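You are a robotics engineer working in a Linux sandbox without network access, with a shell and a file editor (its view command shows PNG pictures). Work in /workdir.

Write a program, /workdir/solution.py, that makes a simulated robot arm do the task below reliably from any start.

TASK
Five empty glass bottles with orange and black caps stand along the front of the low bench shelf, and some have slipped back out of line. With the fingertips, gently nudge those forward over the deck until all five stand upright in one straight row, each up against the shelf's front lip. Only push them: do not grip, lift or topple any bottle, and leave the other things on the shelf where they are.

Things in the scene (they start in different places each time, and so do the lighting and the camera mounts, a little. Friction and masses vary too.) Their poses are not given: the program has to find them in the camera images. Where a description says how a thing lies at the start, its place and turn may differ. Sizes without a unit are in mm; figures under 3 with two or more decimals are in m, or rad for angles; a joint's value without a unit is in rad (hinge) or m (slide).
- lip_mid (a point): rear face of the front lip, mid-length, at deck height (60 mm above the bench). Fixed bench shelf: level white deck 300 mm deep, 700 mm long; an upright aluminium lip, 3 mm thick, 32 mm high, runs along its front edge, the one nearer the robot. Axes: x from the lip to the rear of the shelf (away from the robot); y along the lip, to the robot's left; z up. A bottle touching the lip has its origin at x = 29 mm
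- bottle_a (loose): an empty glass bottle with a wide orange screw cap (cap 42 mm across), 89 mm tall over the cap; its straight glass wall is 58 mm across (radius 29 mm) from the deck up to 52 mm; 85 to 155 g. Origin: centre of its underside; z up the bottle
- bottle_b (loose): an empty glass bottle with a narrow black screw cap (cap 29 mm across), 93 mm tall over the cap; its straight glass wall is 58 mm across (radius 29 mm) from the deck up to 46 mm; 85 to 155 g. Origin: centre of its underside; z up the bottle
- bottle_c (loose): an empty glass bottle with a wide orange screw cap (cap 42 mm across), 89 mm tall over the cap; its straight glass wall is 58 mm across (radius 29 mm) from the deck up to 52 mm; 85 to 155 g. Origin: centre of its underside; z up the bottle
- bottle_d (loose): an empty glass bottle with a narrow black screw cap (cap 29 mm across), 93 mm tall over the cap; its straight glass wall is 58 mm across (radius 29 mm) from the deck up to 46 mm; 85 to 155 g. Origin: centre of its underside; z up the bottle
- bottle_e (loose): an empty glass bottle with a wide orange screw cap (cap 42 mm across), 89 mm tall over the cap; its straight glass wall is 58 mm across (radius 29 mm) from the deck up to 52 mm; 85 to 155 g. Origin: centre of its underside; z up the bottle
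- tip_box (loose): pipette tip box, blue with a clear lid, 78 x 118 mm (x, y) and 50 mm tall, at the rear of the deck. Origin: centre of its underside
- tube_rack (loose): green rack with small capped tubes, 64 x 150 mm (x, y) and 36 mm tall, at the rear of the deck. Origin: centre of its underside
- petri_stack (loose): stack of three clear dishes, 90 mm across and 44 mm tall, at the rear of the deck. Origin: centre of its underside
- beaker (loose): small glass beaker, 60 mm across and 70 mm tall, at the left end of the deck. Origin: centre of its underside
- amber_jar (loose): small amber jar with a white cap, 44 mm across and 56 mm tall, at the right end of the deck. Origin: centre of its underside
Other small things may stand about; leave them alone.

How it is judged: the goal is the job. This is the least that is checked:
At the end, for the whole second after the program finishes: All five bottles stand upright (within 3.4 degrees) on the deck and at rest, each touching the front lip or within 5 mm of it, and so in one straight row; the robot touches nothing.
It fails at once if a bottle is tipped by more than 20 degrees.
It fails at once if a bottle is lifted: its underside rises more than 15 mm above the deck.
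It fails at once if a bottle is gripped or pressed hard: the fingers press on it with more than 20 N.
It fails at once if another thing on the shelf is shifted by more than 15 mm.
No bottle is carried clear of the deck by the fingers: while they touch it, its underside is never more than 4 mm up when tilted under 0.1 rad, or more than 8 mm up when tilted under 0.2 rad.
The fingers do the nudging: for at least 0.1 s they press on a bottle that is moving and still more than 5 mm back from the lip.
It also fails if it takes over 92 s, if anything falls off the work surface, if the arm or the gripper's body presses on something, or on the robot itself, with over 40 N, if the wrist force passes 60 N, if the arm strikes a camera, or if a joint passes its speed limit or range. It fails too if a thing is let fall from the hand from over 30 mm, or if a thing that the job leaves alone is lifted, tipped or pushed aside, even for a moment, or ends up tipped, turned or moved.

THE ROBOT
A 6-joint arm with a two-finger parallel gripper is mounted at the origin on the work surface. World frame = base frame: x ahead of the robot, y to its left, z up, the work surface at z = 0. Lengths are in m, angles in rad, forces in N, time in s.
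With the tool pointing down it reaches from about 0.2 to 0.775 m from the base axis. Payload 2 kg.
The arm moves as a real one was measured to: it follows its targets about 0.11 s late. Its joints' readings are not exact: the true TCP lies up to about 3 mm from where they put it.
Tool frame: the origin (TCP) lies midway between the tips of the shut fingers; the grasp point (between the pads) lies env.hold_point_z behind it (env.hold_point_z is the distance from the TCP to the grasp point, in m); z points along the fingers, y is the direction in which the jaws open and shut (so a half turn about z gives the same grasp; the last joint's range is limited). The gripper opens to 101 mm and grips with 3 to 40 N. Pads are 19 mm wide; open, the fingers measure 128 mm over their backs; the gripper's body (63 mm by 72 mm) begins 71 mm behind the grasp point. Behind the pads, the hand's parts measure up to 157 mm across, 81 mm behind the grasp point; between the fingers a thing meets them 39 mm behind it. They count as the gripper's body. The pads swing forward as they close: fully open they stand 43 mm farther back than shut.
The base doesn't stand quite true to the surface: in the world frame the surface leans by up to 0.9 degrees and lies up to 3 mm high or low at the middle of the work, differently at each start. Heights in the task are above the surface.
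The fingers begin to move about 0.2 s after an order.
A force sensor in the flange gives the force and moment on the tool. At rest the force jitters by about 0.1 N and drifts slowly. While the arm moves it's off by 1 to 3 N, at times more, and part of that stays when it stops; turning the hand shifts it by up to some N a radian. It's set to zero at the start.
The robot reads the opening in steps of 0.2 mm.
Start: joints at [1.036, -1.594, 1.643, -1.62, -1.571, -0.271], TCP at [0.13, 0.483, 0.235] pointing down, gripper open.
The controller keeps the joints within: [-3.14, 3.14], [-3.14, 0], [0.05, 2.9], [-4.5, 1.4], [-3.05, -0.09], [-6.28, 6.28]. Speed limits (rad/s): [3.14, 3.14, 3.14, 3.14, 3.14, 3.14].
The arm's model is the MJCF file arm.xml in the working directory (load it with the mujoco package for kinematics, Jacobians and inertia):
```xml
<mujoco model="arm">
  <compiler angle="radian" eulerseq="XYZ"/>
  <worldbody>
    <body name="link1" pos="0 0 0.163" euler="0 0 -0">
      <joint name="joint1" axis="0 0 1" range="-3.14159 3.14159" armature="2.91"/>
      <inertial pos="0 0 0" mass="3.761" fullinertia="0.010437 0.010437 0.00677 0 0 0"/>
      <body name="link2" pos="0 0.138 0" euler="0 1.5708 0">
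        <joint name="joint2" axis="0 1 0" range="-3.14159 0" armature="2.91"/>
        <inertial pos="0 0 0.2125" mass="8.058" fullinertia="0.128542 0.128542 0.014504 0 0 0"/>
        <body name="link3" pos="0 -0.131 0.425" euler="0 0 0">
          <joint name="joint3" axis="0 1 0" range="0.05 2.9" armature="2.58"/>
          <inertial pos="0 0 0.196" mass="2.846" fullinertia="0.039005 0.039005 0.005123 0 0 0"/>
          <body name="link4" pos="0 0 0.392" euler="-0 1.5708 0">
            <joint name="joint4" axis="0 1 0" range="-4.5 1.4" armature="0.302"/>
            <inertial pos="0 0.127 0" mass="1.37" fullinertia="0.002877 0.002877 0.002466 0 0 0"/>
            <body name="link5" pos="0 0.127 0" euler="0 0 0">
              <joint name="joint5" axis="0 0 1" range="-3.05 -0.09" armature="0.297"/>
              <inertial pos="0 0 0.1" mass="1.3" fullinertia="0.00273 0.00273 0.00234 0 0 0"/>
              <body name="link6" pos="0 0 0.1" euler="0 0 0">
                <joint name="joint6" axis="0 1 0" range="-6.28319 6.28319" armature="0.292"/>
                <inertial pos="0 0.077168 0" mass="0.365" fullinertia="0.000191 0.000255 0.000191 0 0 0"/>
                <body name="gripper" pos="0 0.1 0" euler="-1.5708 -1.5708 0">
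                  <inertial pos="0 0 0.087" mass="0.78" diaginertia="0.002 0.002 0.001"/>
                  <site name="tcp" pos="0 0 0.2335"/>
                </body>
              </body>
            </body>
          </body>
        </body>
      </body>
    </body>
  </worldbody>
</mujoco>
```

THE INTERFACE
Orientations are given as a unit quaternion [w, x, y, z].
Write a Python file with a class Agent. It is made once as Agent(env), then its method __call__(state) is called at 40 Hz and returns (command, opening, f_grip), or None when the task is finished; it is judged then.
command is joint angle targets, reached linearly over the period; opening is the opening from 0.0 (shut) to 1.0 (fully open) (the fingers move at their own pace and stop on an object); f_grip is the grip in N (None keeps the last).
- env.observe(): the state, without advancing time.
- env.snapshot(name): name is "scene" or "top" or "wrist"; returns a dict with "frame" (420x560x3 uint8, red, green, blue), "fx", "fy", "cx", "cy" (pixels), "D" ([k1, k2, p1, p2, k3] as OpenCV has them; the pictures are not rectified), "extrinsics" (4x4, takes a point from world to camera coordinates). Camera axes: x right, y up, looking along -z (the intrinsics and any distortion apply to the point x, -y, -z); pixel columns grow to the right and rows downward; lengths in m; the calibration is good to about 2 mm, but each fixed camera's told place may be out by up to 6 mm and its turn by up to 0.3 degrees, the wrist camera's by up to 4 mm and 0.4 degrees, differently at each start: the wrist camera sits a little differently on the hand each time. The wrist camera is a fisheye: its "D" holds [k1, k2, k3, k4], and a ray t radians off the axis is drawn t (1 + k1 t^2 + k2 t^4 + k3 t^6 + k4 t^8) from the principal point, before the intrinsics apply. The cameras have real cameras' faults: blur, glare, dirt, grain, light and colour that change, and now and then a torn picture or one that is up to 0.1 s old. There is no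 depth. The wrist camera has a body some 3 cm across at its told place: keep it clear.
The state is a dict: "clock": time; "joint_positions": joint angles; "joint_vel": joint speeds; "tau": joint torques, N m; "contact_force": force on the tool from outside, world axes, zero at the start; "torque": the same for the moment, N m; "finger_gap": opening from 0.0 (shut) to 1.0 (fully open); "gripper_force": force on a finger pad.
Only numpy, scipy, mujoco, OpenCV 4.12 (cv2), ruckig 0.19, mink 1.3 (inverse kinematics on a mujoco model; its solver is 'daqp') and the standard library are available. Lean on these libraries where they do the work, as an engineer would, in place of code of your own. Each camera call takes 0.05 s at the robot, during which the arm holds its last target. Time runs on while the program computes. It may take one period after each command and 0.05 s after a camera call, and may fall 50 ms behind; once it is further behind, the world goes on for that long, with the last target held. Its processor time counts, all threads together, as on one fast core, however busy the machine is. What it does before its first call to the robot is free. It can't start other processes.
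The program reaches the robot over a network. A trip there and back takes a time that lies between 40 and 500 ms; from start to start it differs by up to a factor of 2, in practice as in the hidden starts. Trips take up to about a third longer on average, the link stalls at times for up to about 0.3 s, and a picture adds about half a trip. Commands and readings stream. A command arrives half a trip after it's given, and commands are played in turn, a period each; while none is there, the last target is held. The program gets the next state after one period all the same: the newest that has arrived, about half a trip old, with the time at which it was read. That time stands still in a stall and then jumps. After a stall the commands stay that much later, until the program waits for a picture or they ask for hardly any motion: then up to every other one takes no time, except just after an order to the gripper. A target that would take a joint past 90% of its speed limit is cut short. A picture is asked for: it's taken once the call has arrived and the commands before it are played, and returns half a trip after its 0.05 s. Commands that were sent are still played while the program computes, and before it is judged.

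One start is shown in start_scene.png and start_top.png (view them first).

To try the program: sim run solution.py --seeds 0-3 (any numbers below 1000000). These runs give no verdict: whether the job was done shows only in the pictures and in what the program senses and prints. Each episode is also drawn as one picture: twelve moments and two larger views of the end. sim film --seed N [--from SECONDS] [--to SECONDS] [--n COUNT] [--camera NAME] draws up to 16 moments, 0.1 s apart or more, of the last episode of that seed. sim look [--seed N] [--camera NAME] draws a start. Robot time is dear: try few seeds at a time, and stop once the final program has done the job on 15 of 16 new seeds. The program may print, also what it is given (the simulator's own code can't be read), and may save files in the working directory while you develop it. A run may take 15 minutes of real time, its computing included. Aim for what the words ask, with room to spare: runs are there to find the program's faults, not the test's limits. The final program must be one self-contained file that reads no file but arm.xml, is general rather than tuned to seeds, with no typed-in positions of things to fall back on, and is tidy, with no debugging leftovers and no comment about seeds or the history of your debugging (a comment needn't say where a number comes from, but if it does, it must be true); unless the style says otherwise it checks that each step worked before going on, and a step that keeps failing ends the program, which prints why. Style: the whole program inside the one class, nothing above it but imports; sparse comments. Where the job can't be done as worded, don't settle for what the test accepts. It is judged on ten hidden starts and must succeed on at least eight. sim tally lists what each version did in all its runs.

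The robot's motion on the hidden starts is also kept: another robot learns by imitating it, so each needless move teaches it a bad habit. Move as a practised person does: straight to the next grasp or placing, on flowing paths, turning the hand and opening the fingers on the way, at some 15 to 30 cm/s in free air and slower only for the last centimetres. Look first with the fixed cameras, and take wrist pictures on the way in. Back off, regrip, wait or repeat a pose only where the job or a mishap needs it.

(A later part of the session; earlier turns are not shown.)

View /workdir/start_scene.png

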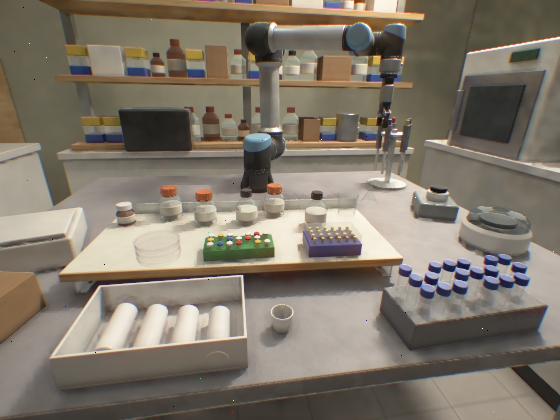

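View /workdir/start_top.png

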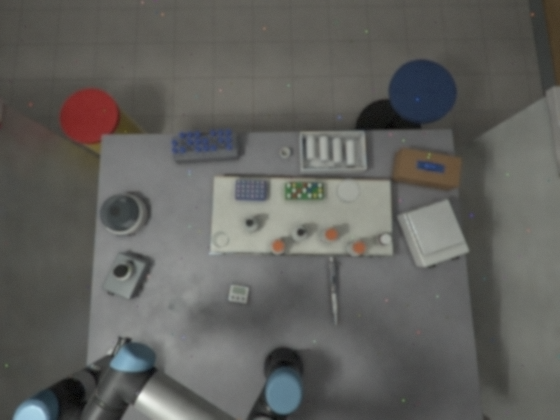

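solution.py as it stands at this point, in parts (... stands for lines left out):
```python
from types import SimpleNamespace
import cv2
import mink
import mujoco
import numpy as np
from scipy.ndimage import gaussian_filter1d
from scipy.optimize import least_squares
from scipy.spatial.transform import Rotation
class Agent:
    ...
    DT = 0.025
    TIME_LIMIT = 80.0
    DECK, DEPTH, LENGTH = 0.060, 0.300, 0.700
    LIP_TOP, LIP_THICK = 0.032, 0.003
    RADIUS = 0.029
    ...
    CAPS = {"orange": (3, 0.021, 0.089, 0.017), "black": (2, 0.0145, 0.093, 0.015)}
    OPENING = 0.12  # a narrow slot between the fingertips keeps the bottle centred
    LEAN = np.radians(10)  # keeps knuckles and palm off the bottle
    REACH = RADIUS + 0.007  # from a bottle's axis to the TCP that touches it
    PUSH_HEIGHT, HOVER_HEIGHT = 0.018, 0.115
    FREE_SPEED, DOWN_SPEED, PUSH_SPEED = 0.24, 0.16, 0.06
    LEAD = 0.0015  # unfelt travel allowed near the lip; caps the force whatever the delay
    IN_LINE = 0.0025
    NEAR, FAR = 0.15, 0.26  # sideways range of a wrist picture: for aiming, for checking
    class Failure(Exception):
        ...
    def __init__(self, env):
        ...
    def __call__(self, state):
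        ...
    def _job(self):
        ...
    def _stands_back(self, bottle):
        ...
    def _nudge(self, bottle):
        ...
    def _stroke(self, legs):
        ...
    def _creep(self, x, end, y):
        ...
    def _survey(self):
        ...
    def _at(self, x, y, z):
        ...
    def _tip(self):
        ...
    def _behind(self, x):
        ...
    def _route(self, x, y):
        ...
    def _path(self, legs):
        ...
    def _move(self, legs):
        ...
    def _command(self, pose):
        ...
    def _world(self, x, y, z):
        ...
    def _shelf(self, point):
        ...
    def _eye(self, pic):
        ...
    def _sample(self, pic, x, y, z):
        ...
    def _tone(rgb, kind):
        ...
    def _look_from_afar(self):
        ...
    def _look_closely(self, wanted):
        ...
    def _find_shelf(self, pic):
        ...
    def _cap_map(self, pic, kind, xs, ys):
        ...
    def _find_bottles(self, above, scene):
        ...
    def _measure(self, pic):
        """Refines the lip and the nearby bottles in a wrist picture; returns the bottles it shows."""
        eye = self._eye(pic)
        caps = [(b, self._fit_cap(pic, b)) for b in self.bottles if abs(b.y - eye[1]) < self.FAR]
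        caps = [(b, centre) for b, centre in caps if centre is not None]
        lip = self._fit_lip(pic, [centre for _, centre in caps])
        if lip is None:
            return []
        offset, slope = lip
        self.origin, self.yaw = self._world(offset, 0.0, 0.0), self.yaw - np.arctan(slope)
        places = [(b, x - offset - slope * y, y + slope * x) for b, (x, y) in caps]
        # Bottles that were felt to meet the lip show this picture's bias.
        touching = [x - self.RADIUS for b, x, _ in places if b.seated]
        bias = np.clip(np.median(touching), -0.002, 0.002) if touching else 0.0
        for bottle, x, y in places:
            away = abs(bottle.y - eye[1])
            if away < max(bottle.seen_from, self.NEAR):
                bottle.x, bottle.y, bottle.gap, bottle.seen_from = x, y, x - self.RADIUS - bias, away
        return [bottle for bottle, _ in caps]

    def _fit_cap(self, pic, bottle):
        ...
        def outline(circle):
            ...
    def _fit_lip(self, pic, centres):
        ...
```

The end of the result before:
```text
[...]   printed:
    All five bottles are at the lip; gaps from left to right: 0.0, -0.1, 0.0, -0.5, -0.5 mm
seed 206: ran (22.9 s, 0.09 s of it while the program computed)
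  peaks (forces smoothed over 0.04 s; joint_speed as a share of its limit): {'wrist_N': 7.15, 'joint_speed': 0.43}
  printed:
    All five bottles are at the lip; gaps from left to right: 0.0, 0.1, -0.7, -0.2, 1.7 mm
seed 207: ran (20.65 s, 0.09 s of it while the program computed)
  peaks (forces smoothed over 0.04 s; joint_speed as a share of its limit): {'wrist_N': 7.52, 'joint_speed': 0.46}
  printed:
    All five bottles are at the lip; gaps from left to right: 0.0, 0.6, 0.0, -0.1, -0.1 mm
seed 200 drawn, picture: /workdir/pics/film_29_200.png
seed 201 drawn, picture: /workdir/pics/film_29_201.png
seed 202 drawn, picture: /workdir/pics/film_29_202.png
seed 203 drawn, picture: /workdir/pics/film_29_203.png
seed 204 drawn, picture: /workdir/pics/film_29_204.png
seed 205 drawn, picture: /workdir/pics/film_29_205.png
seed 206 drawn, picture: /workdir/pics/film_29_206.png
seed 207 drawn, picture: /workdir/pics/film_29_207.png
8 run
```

```bash
cd /workdir; cat > dev/ends.py <<'E'
import cv2,numpy as np,sys
ims=[]
for f in sys.argv[1:]:
    im=cv2.imread(f); w=im[675+130:675+290,130:490]; a=im[70:170,20:280]; b=im[520:620,920:1180]
    z=lambda i:cv2.resize(i,(624,240),interpolation=cv2.INTER_CUBIC)
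    ims.append(np.hstack([z(a),z(b),cv2.resize(w,(540,240),interpolation=cv2.INTER_CUBIC)]))
cv2.imwrite('pics/ends.png',np.vstack(ims))
E
python dev/ends.py pics/film_29_20?.png
mv data/r_* data/old/; cat solution.py dev/wrap.py > dev/try.py; sim run dev/try.py --seeds 200; python dev/t4.py 2>/dev/null
```

View /workdir/pics/ends.png

View /workdir/pics/v.png

```text
seed 200: ran (20.55 s, 0.12 s of it while the program computed)
  peaks (forces smoothed over 0.04 s; joint_speed as a share of its limit): {'wrist_N': 7.23, 'joint_speed': 0.44}
  printed:
    look t=3.5 shift 5.0 b*(66.2,216) o*(-1.8,109) b*(29.5,20) o(26.0,-102) o(-13.0,-213)
      creep 1.6s felt=True offset 0.1 pad 0.91
    look t=9.7 shift -5.5 b*(-2.8,211) o*(-1.9,107) b*(31.9,18) o*(39.0,-98) o*(0.7,-205)
      creep 0.8s felt=True offset 0.0 pad 0.99
      creep 0.9s felt=True offset -0.5 pad 1.01
    look t=18.1 shift 2.2 b*(-2.8,211) o*(-3.8,106) b*(-4.3,16) o*(-5.0,-100) o*(-4.5,-207)
    All five bottles are at the lip; gaps from left to right: -0.8, -1.8, -2.3, -3.0, -2.5 mm
    delay 0.35 max pad 3.6
    data/r_1799221307893.pkl
seed 200 drawn, picture: /workdir/pics/film_30_200.png
1 run
data/r_1799221307893.pkl
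  touch after 10.1..11.0 z 18.4; max pad 0.40; dF 2.6
  touch after 13.1..14.0 z 18.4; max pad 0.36; dF 1.7
  touch after 11.8..13.1 z 18.2; max pad 0.22; dF 2.5
   box front 216 eye [ 75. 216. 302.]
   box front 209 eye [ 49.  24. 302.]
   box front 208 eye [ 32. -38. 302.]
```

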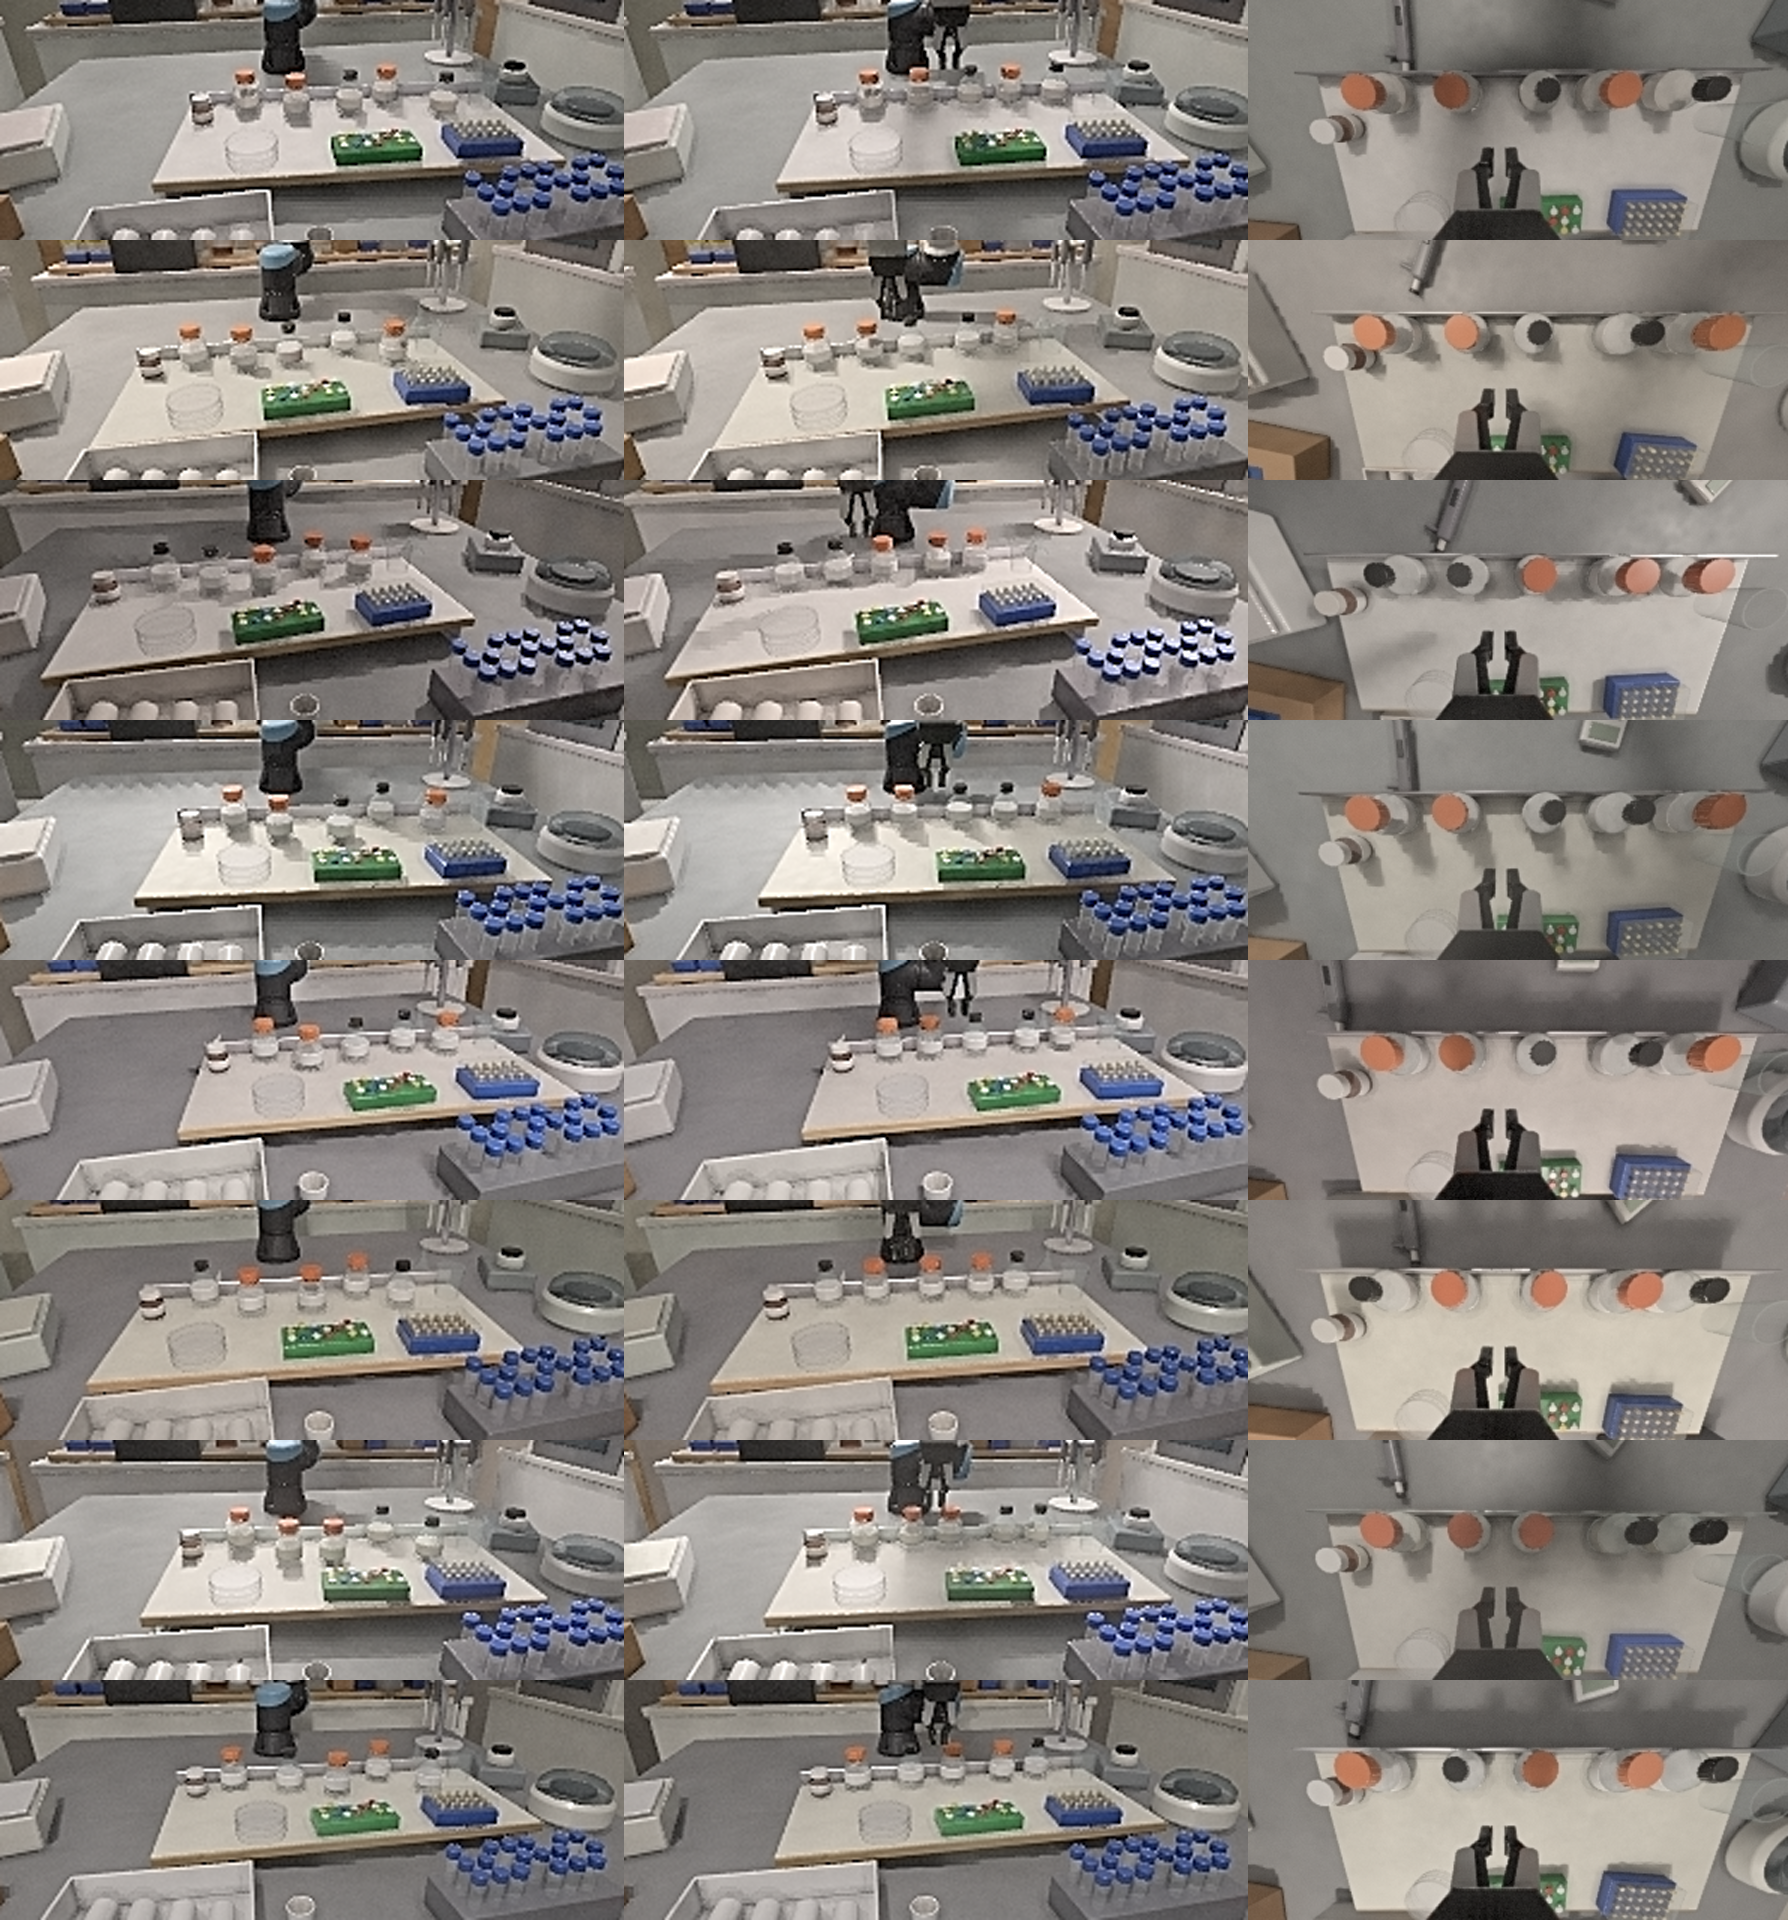

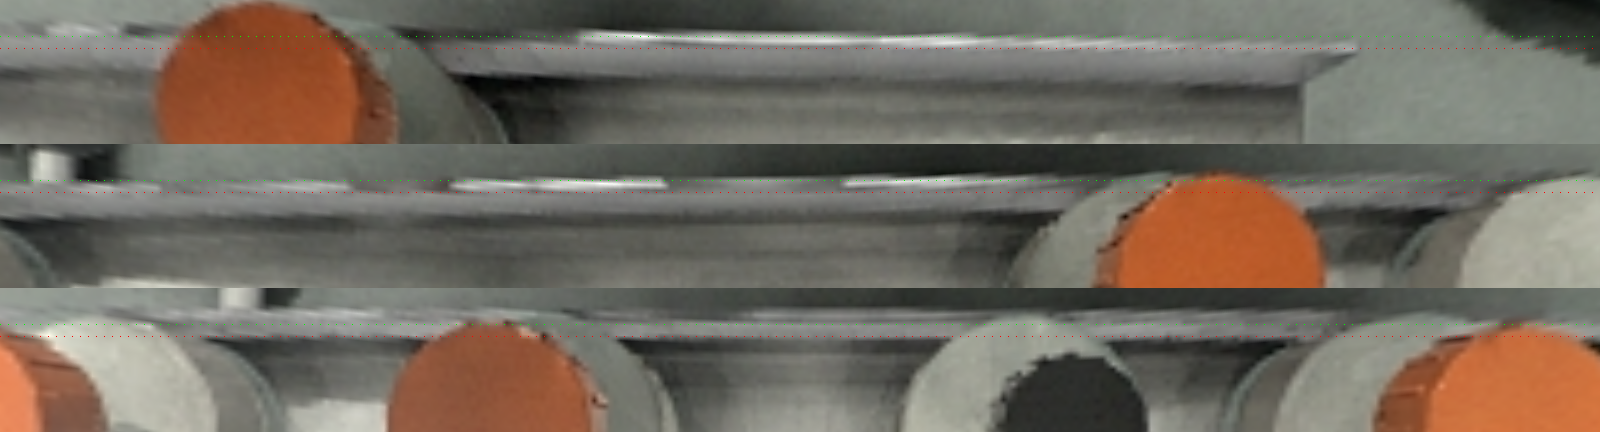

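```bash
cd /workdir; python - <<'E'
s=open('solution.py').read()
def rep(a,b):
    global s
    assert s.count(a)==1,a
    s=s.replace(a,b)
rep('''        offset, slope = lip
''','''        offset, slope = lip
        if any(b.seated for b in self.bottles):
            # If the lip now shows much farther forward than where it was felt, slow down earlier.
            self.lip_doubt += max(0.0, -(offset + slope * eye[1]) - 0.002)
''')
rep("np.clip(np.median(touching), -0.002, 0.002)","min(np.median(touching), 0.002)")
open('solution.py','w').write(s)
E
sim run solution.py --seeds 300-307 | tee /tmp/a.txt | grep -v drawn; python dev/ends.py $(grep -o '/workdir/pics/film.*png' /tmp/a.txt)
```

View /workdir/pics/ends.png

```text
seed 300: ran (23.97 s, 0.1 s of it while the program computed)
  peaks (forces smoothed over 0.04 s; joint_speed as a share of its limit): {'wrist_N': 7.32, 'joint_speed': 0.42}
  printed:
    All five bottles are at the lip; gaps from left to right: 0.0, -0.9, 0.6, -0.6, -0.7 mm
seed 301: ran (22.52 s, 0.09 s of it while the program computed)
  peaks (forces smoothed over 0.04 s; joint_speed as a share of its limit): {'wrist_N': 7.47, 'joint_speed': 0.46}
  printed:
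    All five bottles are at the lip; gaps from left to right: 0.0, 0.3, 0.0, 0.0, 1.6 mm
seed 302: ran (20.7 s, 0.11 s of it while the program computed)
  peaks (forces smoothed over 0.04 s; joint_speed as a share of its limit): {'wrist_N': 7.36, 'joint_speed': 0.47}
  printed:
    All five bottles are at the lip; gaps from left to right: 0.0, 2.5, -0.3, 0.3, 2.0 mm
seed 303: ran (21.7 s, 0.14 s of it while the program computed)
  peaks (forces smoothed over 0.04 s; joint_speed as a share of its limit): {'wrist_N': 7.49, 'joint_speed': 0.42}
  printed:
    All five bottles are at the lip; gaps from left to right: 0.0, 0.0, 0.0, -1.2, -1.1 mm
seed 304: ran (19.72 s, 0.08 s of it while the program computed)
  peaks (forces smoothed over 0.04 s; joint_speed as a share of its limit): {'wrist_N': 7.39, 'joint_speed': 0.47}
  printed:
    All five bottles are at the lip; gaps from left to right: 0.0, 1.3, 0.3, -0.3, 0.0 mm
seed 305: ran (19.35 s, 0.15 s of it while the program computed)
  peaks (forces smoothed over 0.04 s; joint_speed as a share of its limit): {'wrist_N': 6.97, 'joint_speed': 0.48}
  printed:
    All five bottles are at the lip; gaps from left to right: 0.0, 0.4, 0.2, -0.2, -0.1 mm
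seed 306: ran (23.17 s, 0.12 s of it while the program computed)
  peaks (forces smoothed over 0.04 s; joint_speed as a share of its limit): {'wrist_N': 7.83, 'joint_speed': 0.46}
  printed:
    All five bottles are at the lip; gaps from left to right: 0.0, 0.4, 0.5, -0.5, -0.5 mm
seed 307: ran (21.56 s, 0.1 s of it while the program computed)
  peaks (forces smoothed over 0.04 s; joint_speed as a share of its limit): {'wrist_N': 7.57, 'joint_speed': 0.48}
  printed:
    All five bottles are at the lip; gaps from left to right: 0.0, -0.0, 0.0, 0.7, 1.7 mm
8 run
```

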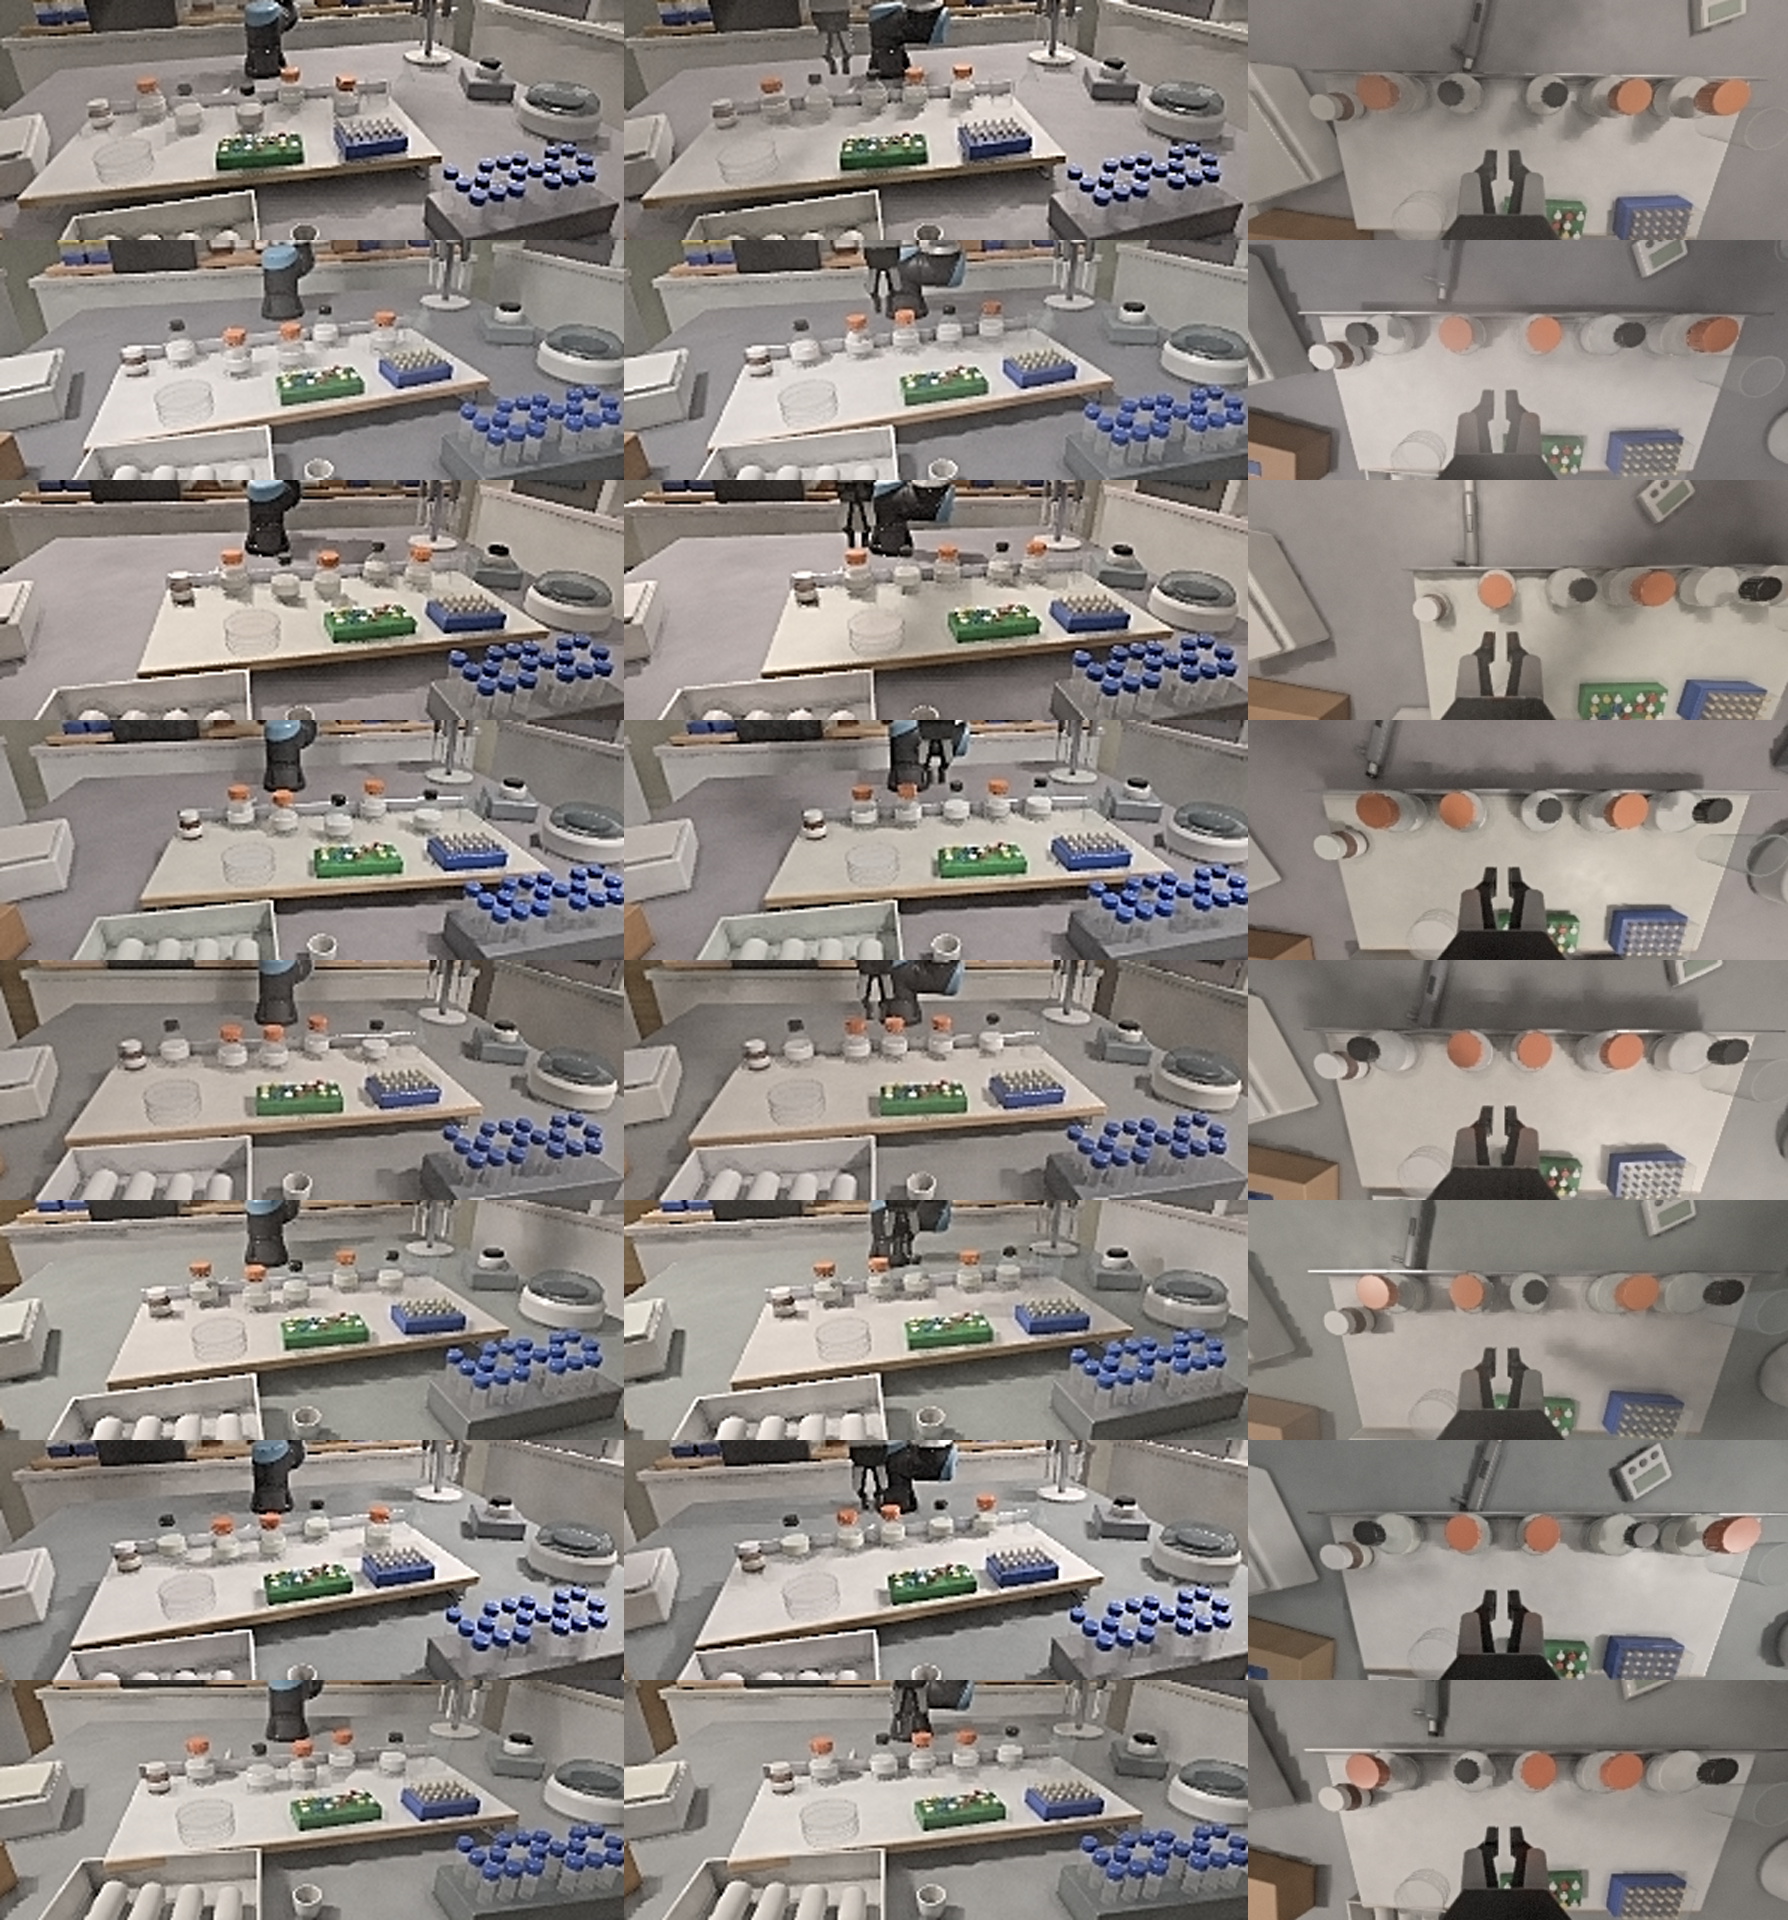

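```bash
cd /workdir; sim run solution.py --seeds 308-315 | tee /tmp/b.txt | grep -v drawn; python dev/ends.py $(grep -o '/workdir/pics/film.*png' /tmp/b.txt); sim film --seed 302 --from 9 --to 20.6 --n 16 --camera wrist | tee /tmp/c.txt; cp $(grep -o '/workdir/pics/.*png' /tmp/c.txt) pics/close.png; sim tally solution.py | tail -30
```

View /workdir/pics/ends.png

View /workdir/pics/close.png

```text
seed 308: ran (19.93 s, 0.1 s of it while the program computed)
  peaks (forces smoothed over 0.04 s; joint_speed as a share of its limit): {'wrist_N': 7.14, 'joint_speed': 0.44}
  printed:
    All five bottles are at the lip; gaps from left to right: 0.0, 2.0, 0.0, -0.2, -0.4 mm
seed 309: ran (21.62 s, 0.16 s of it while the program computed)
  peaks (forces smoothed over 0.04 s; joint_speed as a share of its limit): {'wrist_N': 7.55, 'joint_speed': 0.46}
  printed:
    All five bottles are at the lip; gaps from left to right: 0.0, 1.4, 0.3, -0.3, 0.8 mm
seed 310: ran (21.69 s, 0.1 s of it while the program computed)
  peaks (forces smoothed over 0.04 s; joint_speed as a share of its limit): {'wrist_N': 7.37, 'joint_speed': 0.47}
  printed:
    All five bottles are at the lip; gaps from left to right: 0.0, -0.4, 0.0, 0.2, 0.9 mm
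seed 311: ran (20.26 s, 0.1 s of it while the program computed)
  peaks (forces smoothed over 0.04 s; joint_speed as a share of its limit): {'wrist_N': 7.7, 'joint_speed': 0.49}
  printed:
    All five bottles are at the lip; gaps from left to right: 0.0, -0.1, -0.3, 0.3, 1.7 mm
seed 312: ran (20.34 s, 0.07 s of it while the program computed)
  peaks (forces smoothed over 0.04 s; joint_speed as a share of its limit): {'wrist_N': 7.28, 'joint_speed': 0.42}
  printed:
    All five bottles are at the lip; gaps from left to right: 0.0, 1.5, 0.4, -0.1, 0.9 mm
seed 313: ran (19.82 s, 0.08 s of it while the program computed)
  peaks (forces smoothed over 0.04 s; joint_speed as a share of its limit): {'wrist_N': 6.91, 'joint_speed': 0.46}
  printed:
    All five bottles are at the lip; gaps from left to right: 0.0, 0.5, 0.0, -0.2, 0.9 mm
seed 314: ran (21.01 s, 0.08 s of it while the program computed)
  peaks (forces smoothed over 0.04 s; joint_speed as a share of its limit): {'wrist_N': 7.44, 'joint_speed': 0.45}
  printed:
    All five bottles are at the lip; gaps from left to right: 0.0, 0.7, 0.0, -0.4, -0.3 mm
seed 315: ran (23.55 s, 0.13 s of it while the program computed)
  peaks (forces smoothed over 0.04 s; joint_speed as a share of its limit): {'wrist_N': 7.41, 'joint_speed': 0.45}
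  printed:
    All five bottles are at the lip; gaps from left to right: 0.0, -0.3, -0.1, 0.1, 2.1 mm
8 run
picture: /workdir/pics/part_0_302.png
version 1, dev/grab.py: 2 runs, on seeds 0-1; peak wrist force 0 N, highest fall 0 mm, largest shift of a thing to be left alone 0 mm
version 2, dev/grab2.py: 5 runs, on seeds 6,8-9,11,13; peak wrist force 3 N, highest fall 0 mm, largest shift of a thing to be left alone 0 mm
version 3, dev/exp1.py: 2 runs, on seeds 1,6; peak wrist force 9 N, highest fall 0 mm, largest shift of a thing to be left alone 0 mm
version 4, dev/try.py: 4 runs, on seeds 2-5; peak wrist force 6 N, highest fall 0 mm, largest shift of a thing to be left alone 0 mm
version 5, dev/tryf.py: 2 runs, on seeds 6,12; peak wrist force 8 N, highest fall 0 mm, largest shift of a thing to be left alone 0 mm
version 6, dev/try.py: 6 runs, on seeds 100-105; peak wrist force 8 N, highest fall 0 mm, largest shift of a thing to be left alone 0 mm
version 7, solution.py: 8 runs, on seeds 200-207; peak wrist force 8 N, highest fall 0 mm, largest shift of a thing to be left alone 0 mm
version 8, dev/try.py: 1 runs, on seeds 200; peak wrist force 7 N, highest fall 0 mm, largest shift of a thing to be left alone 0 mm
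version 9, solution.py as it stands: 16 runs, on seeds 300-315; peak wrist force 8 N, highest fall 0 mm, largest shift of a thing to be left alone 0 mm
```

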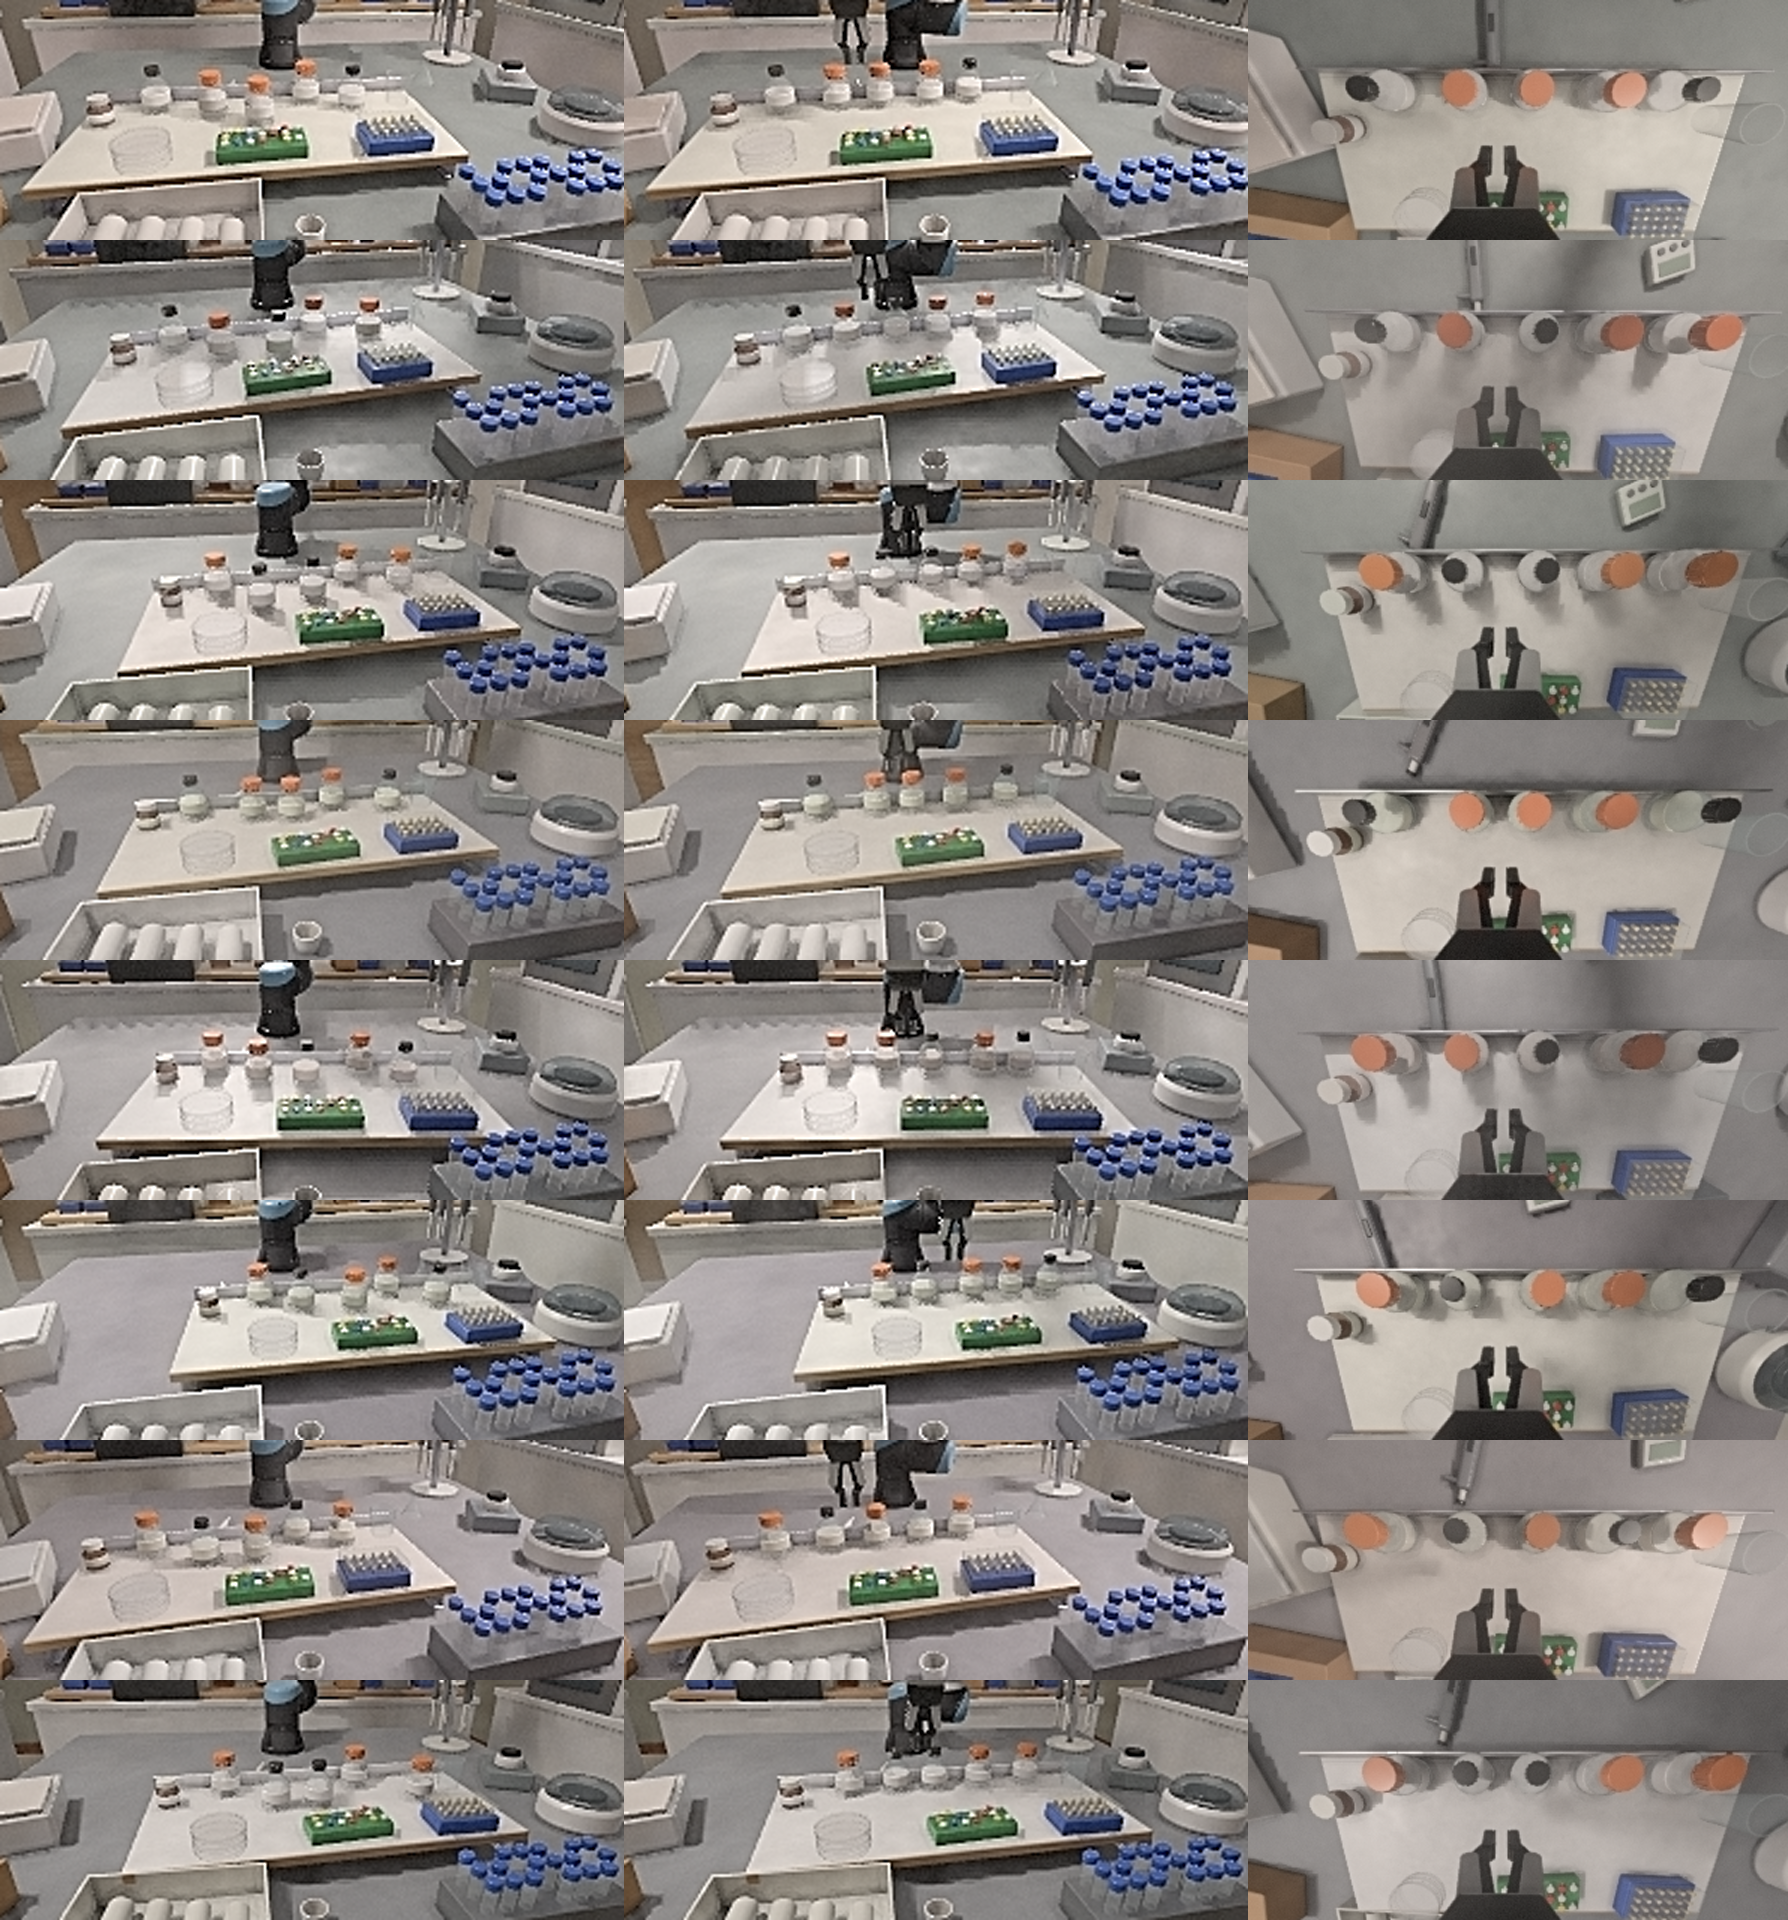

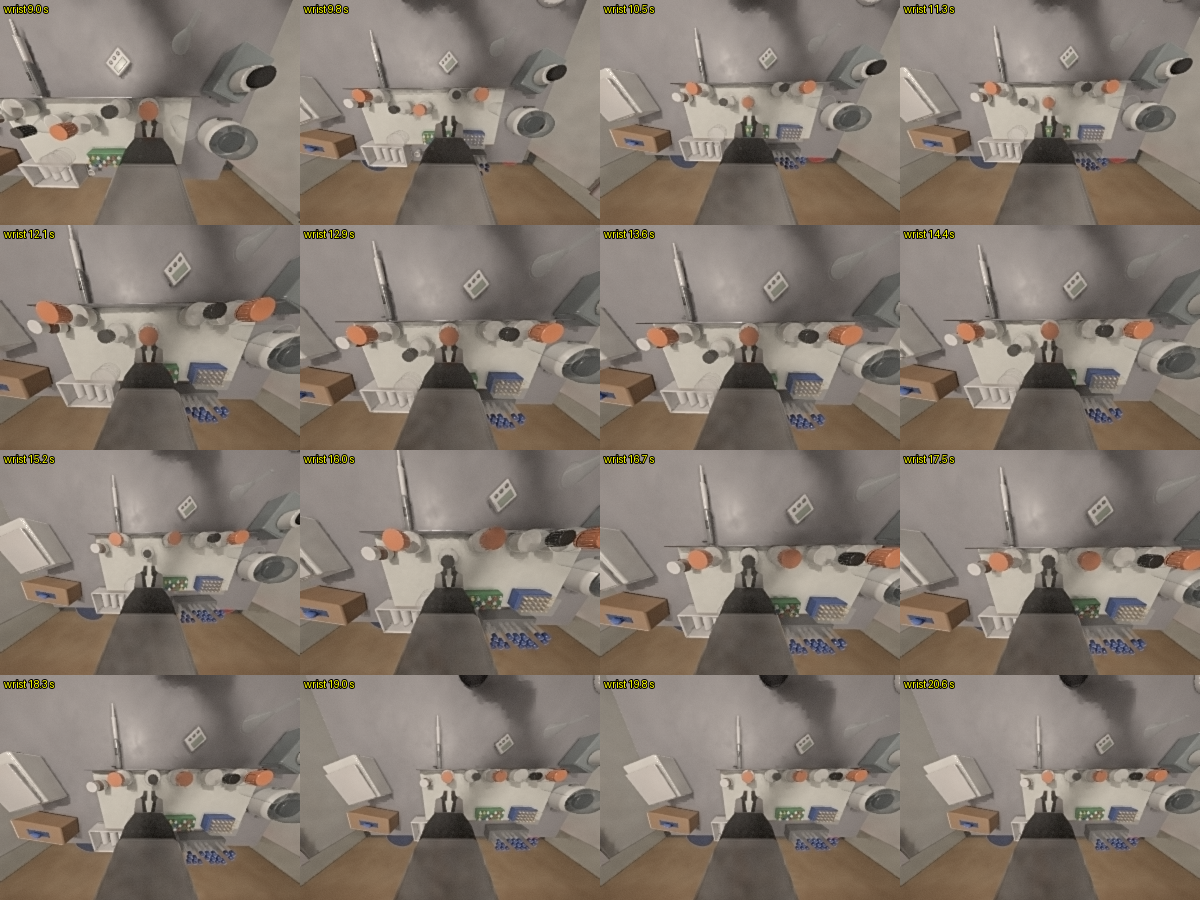

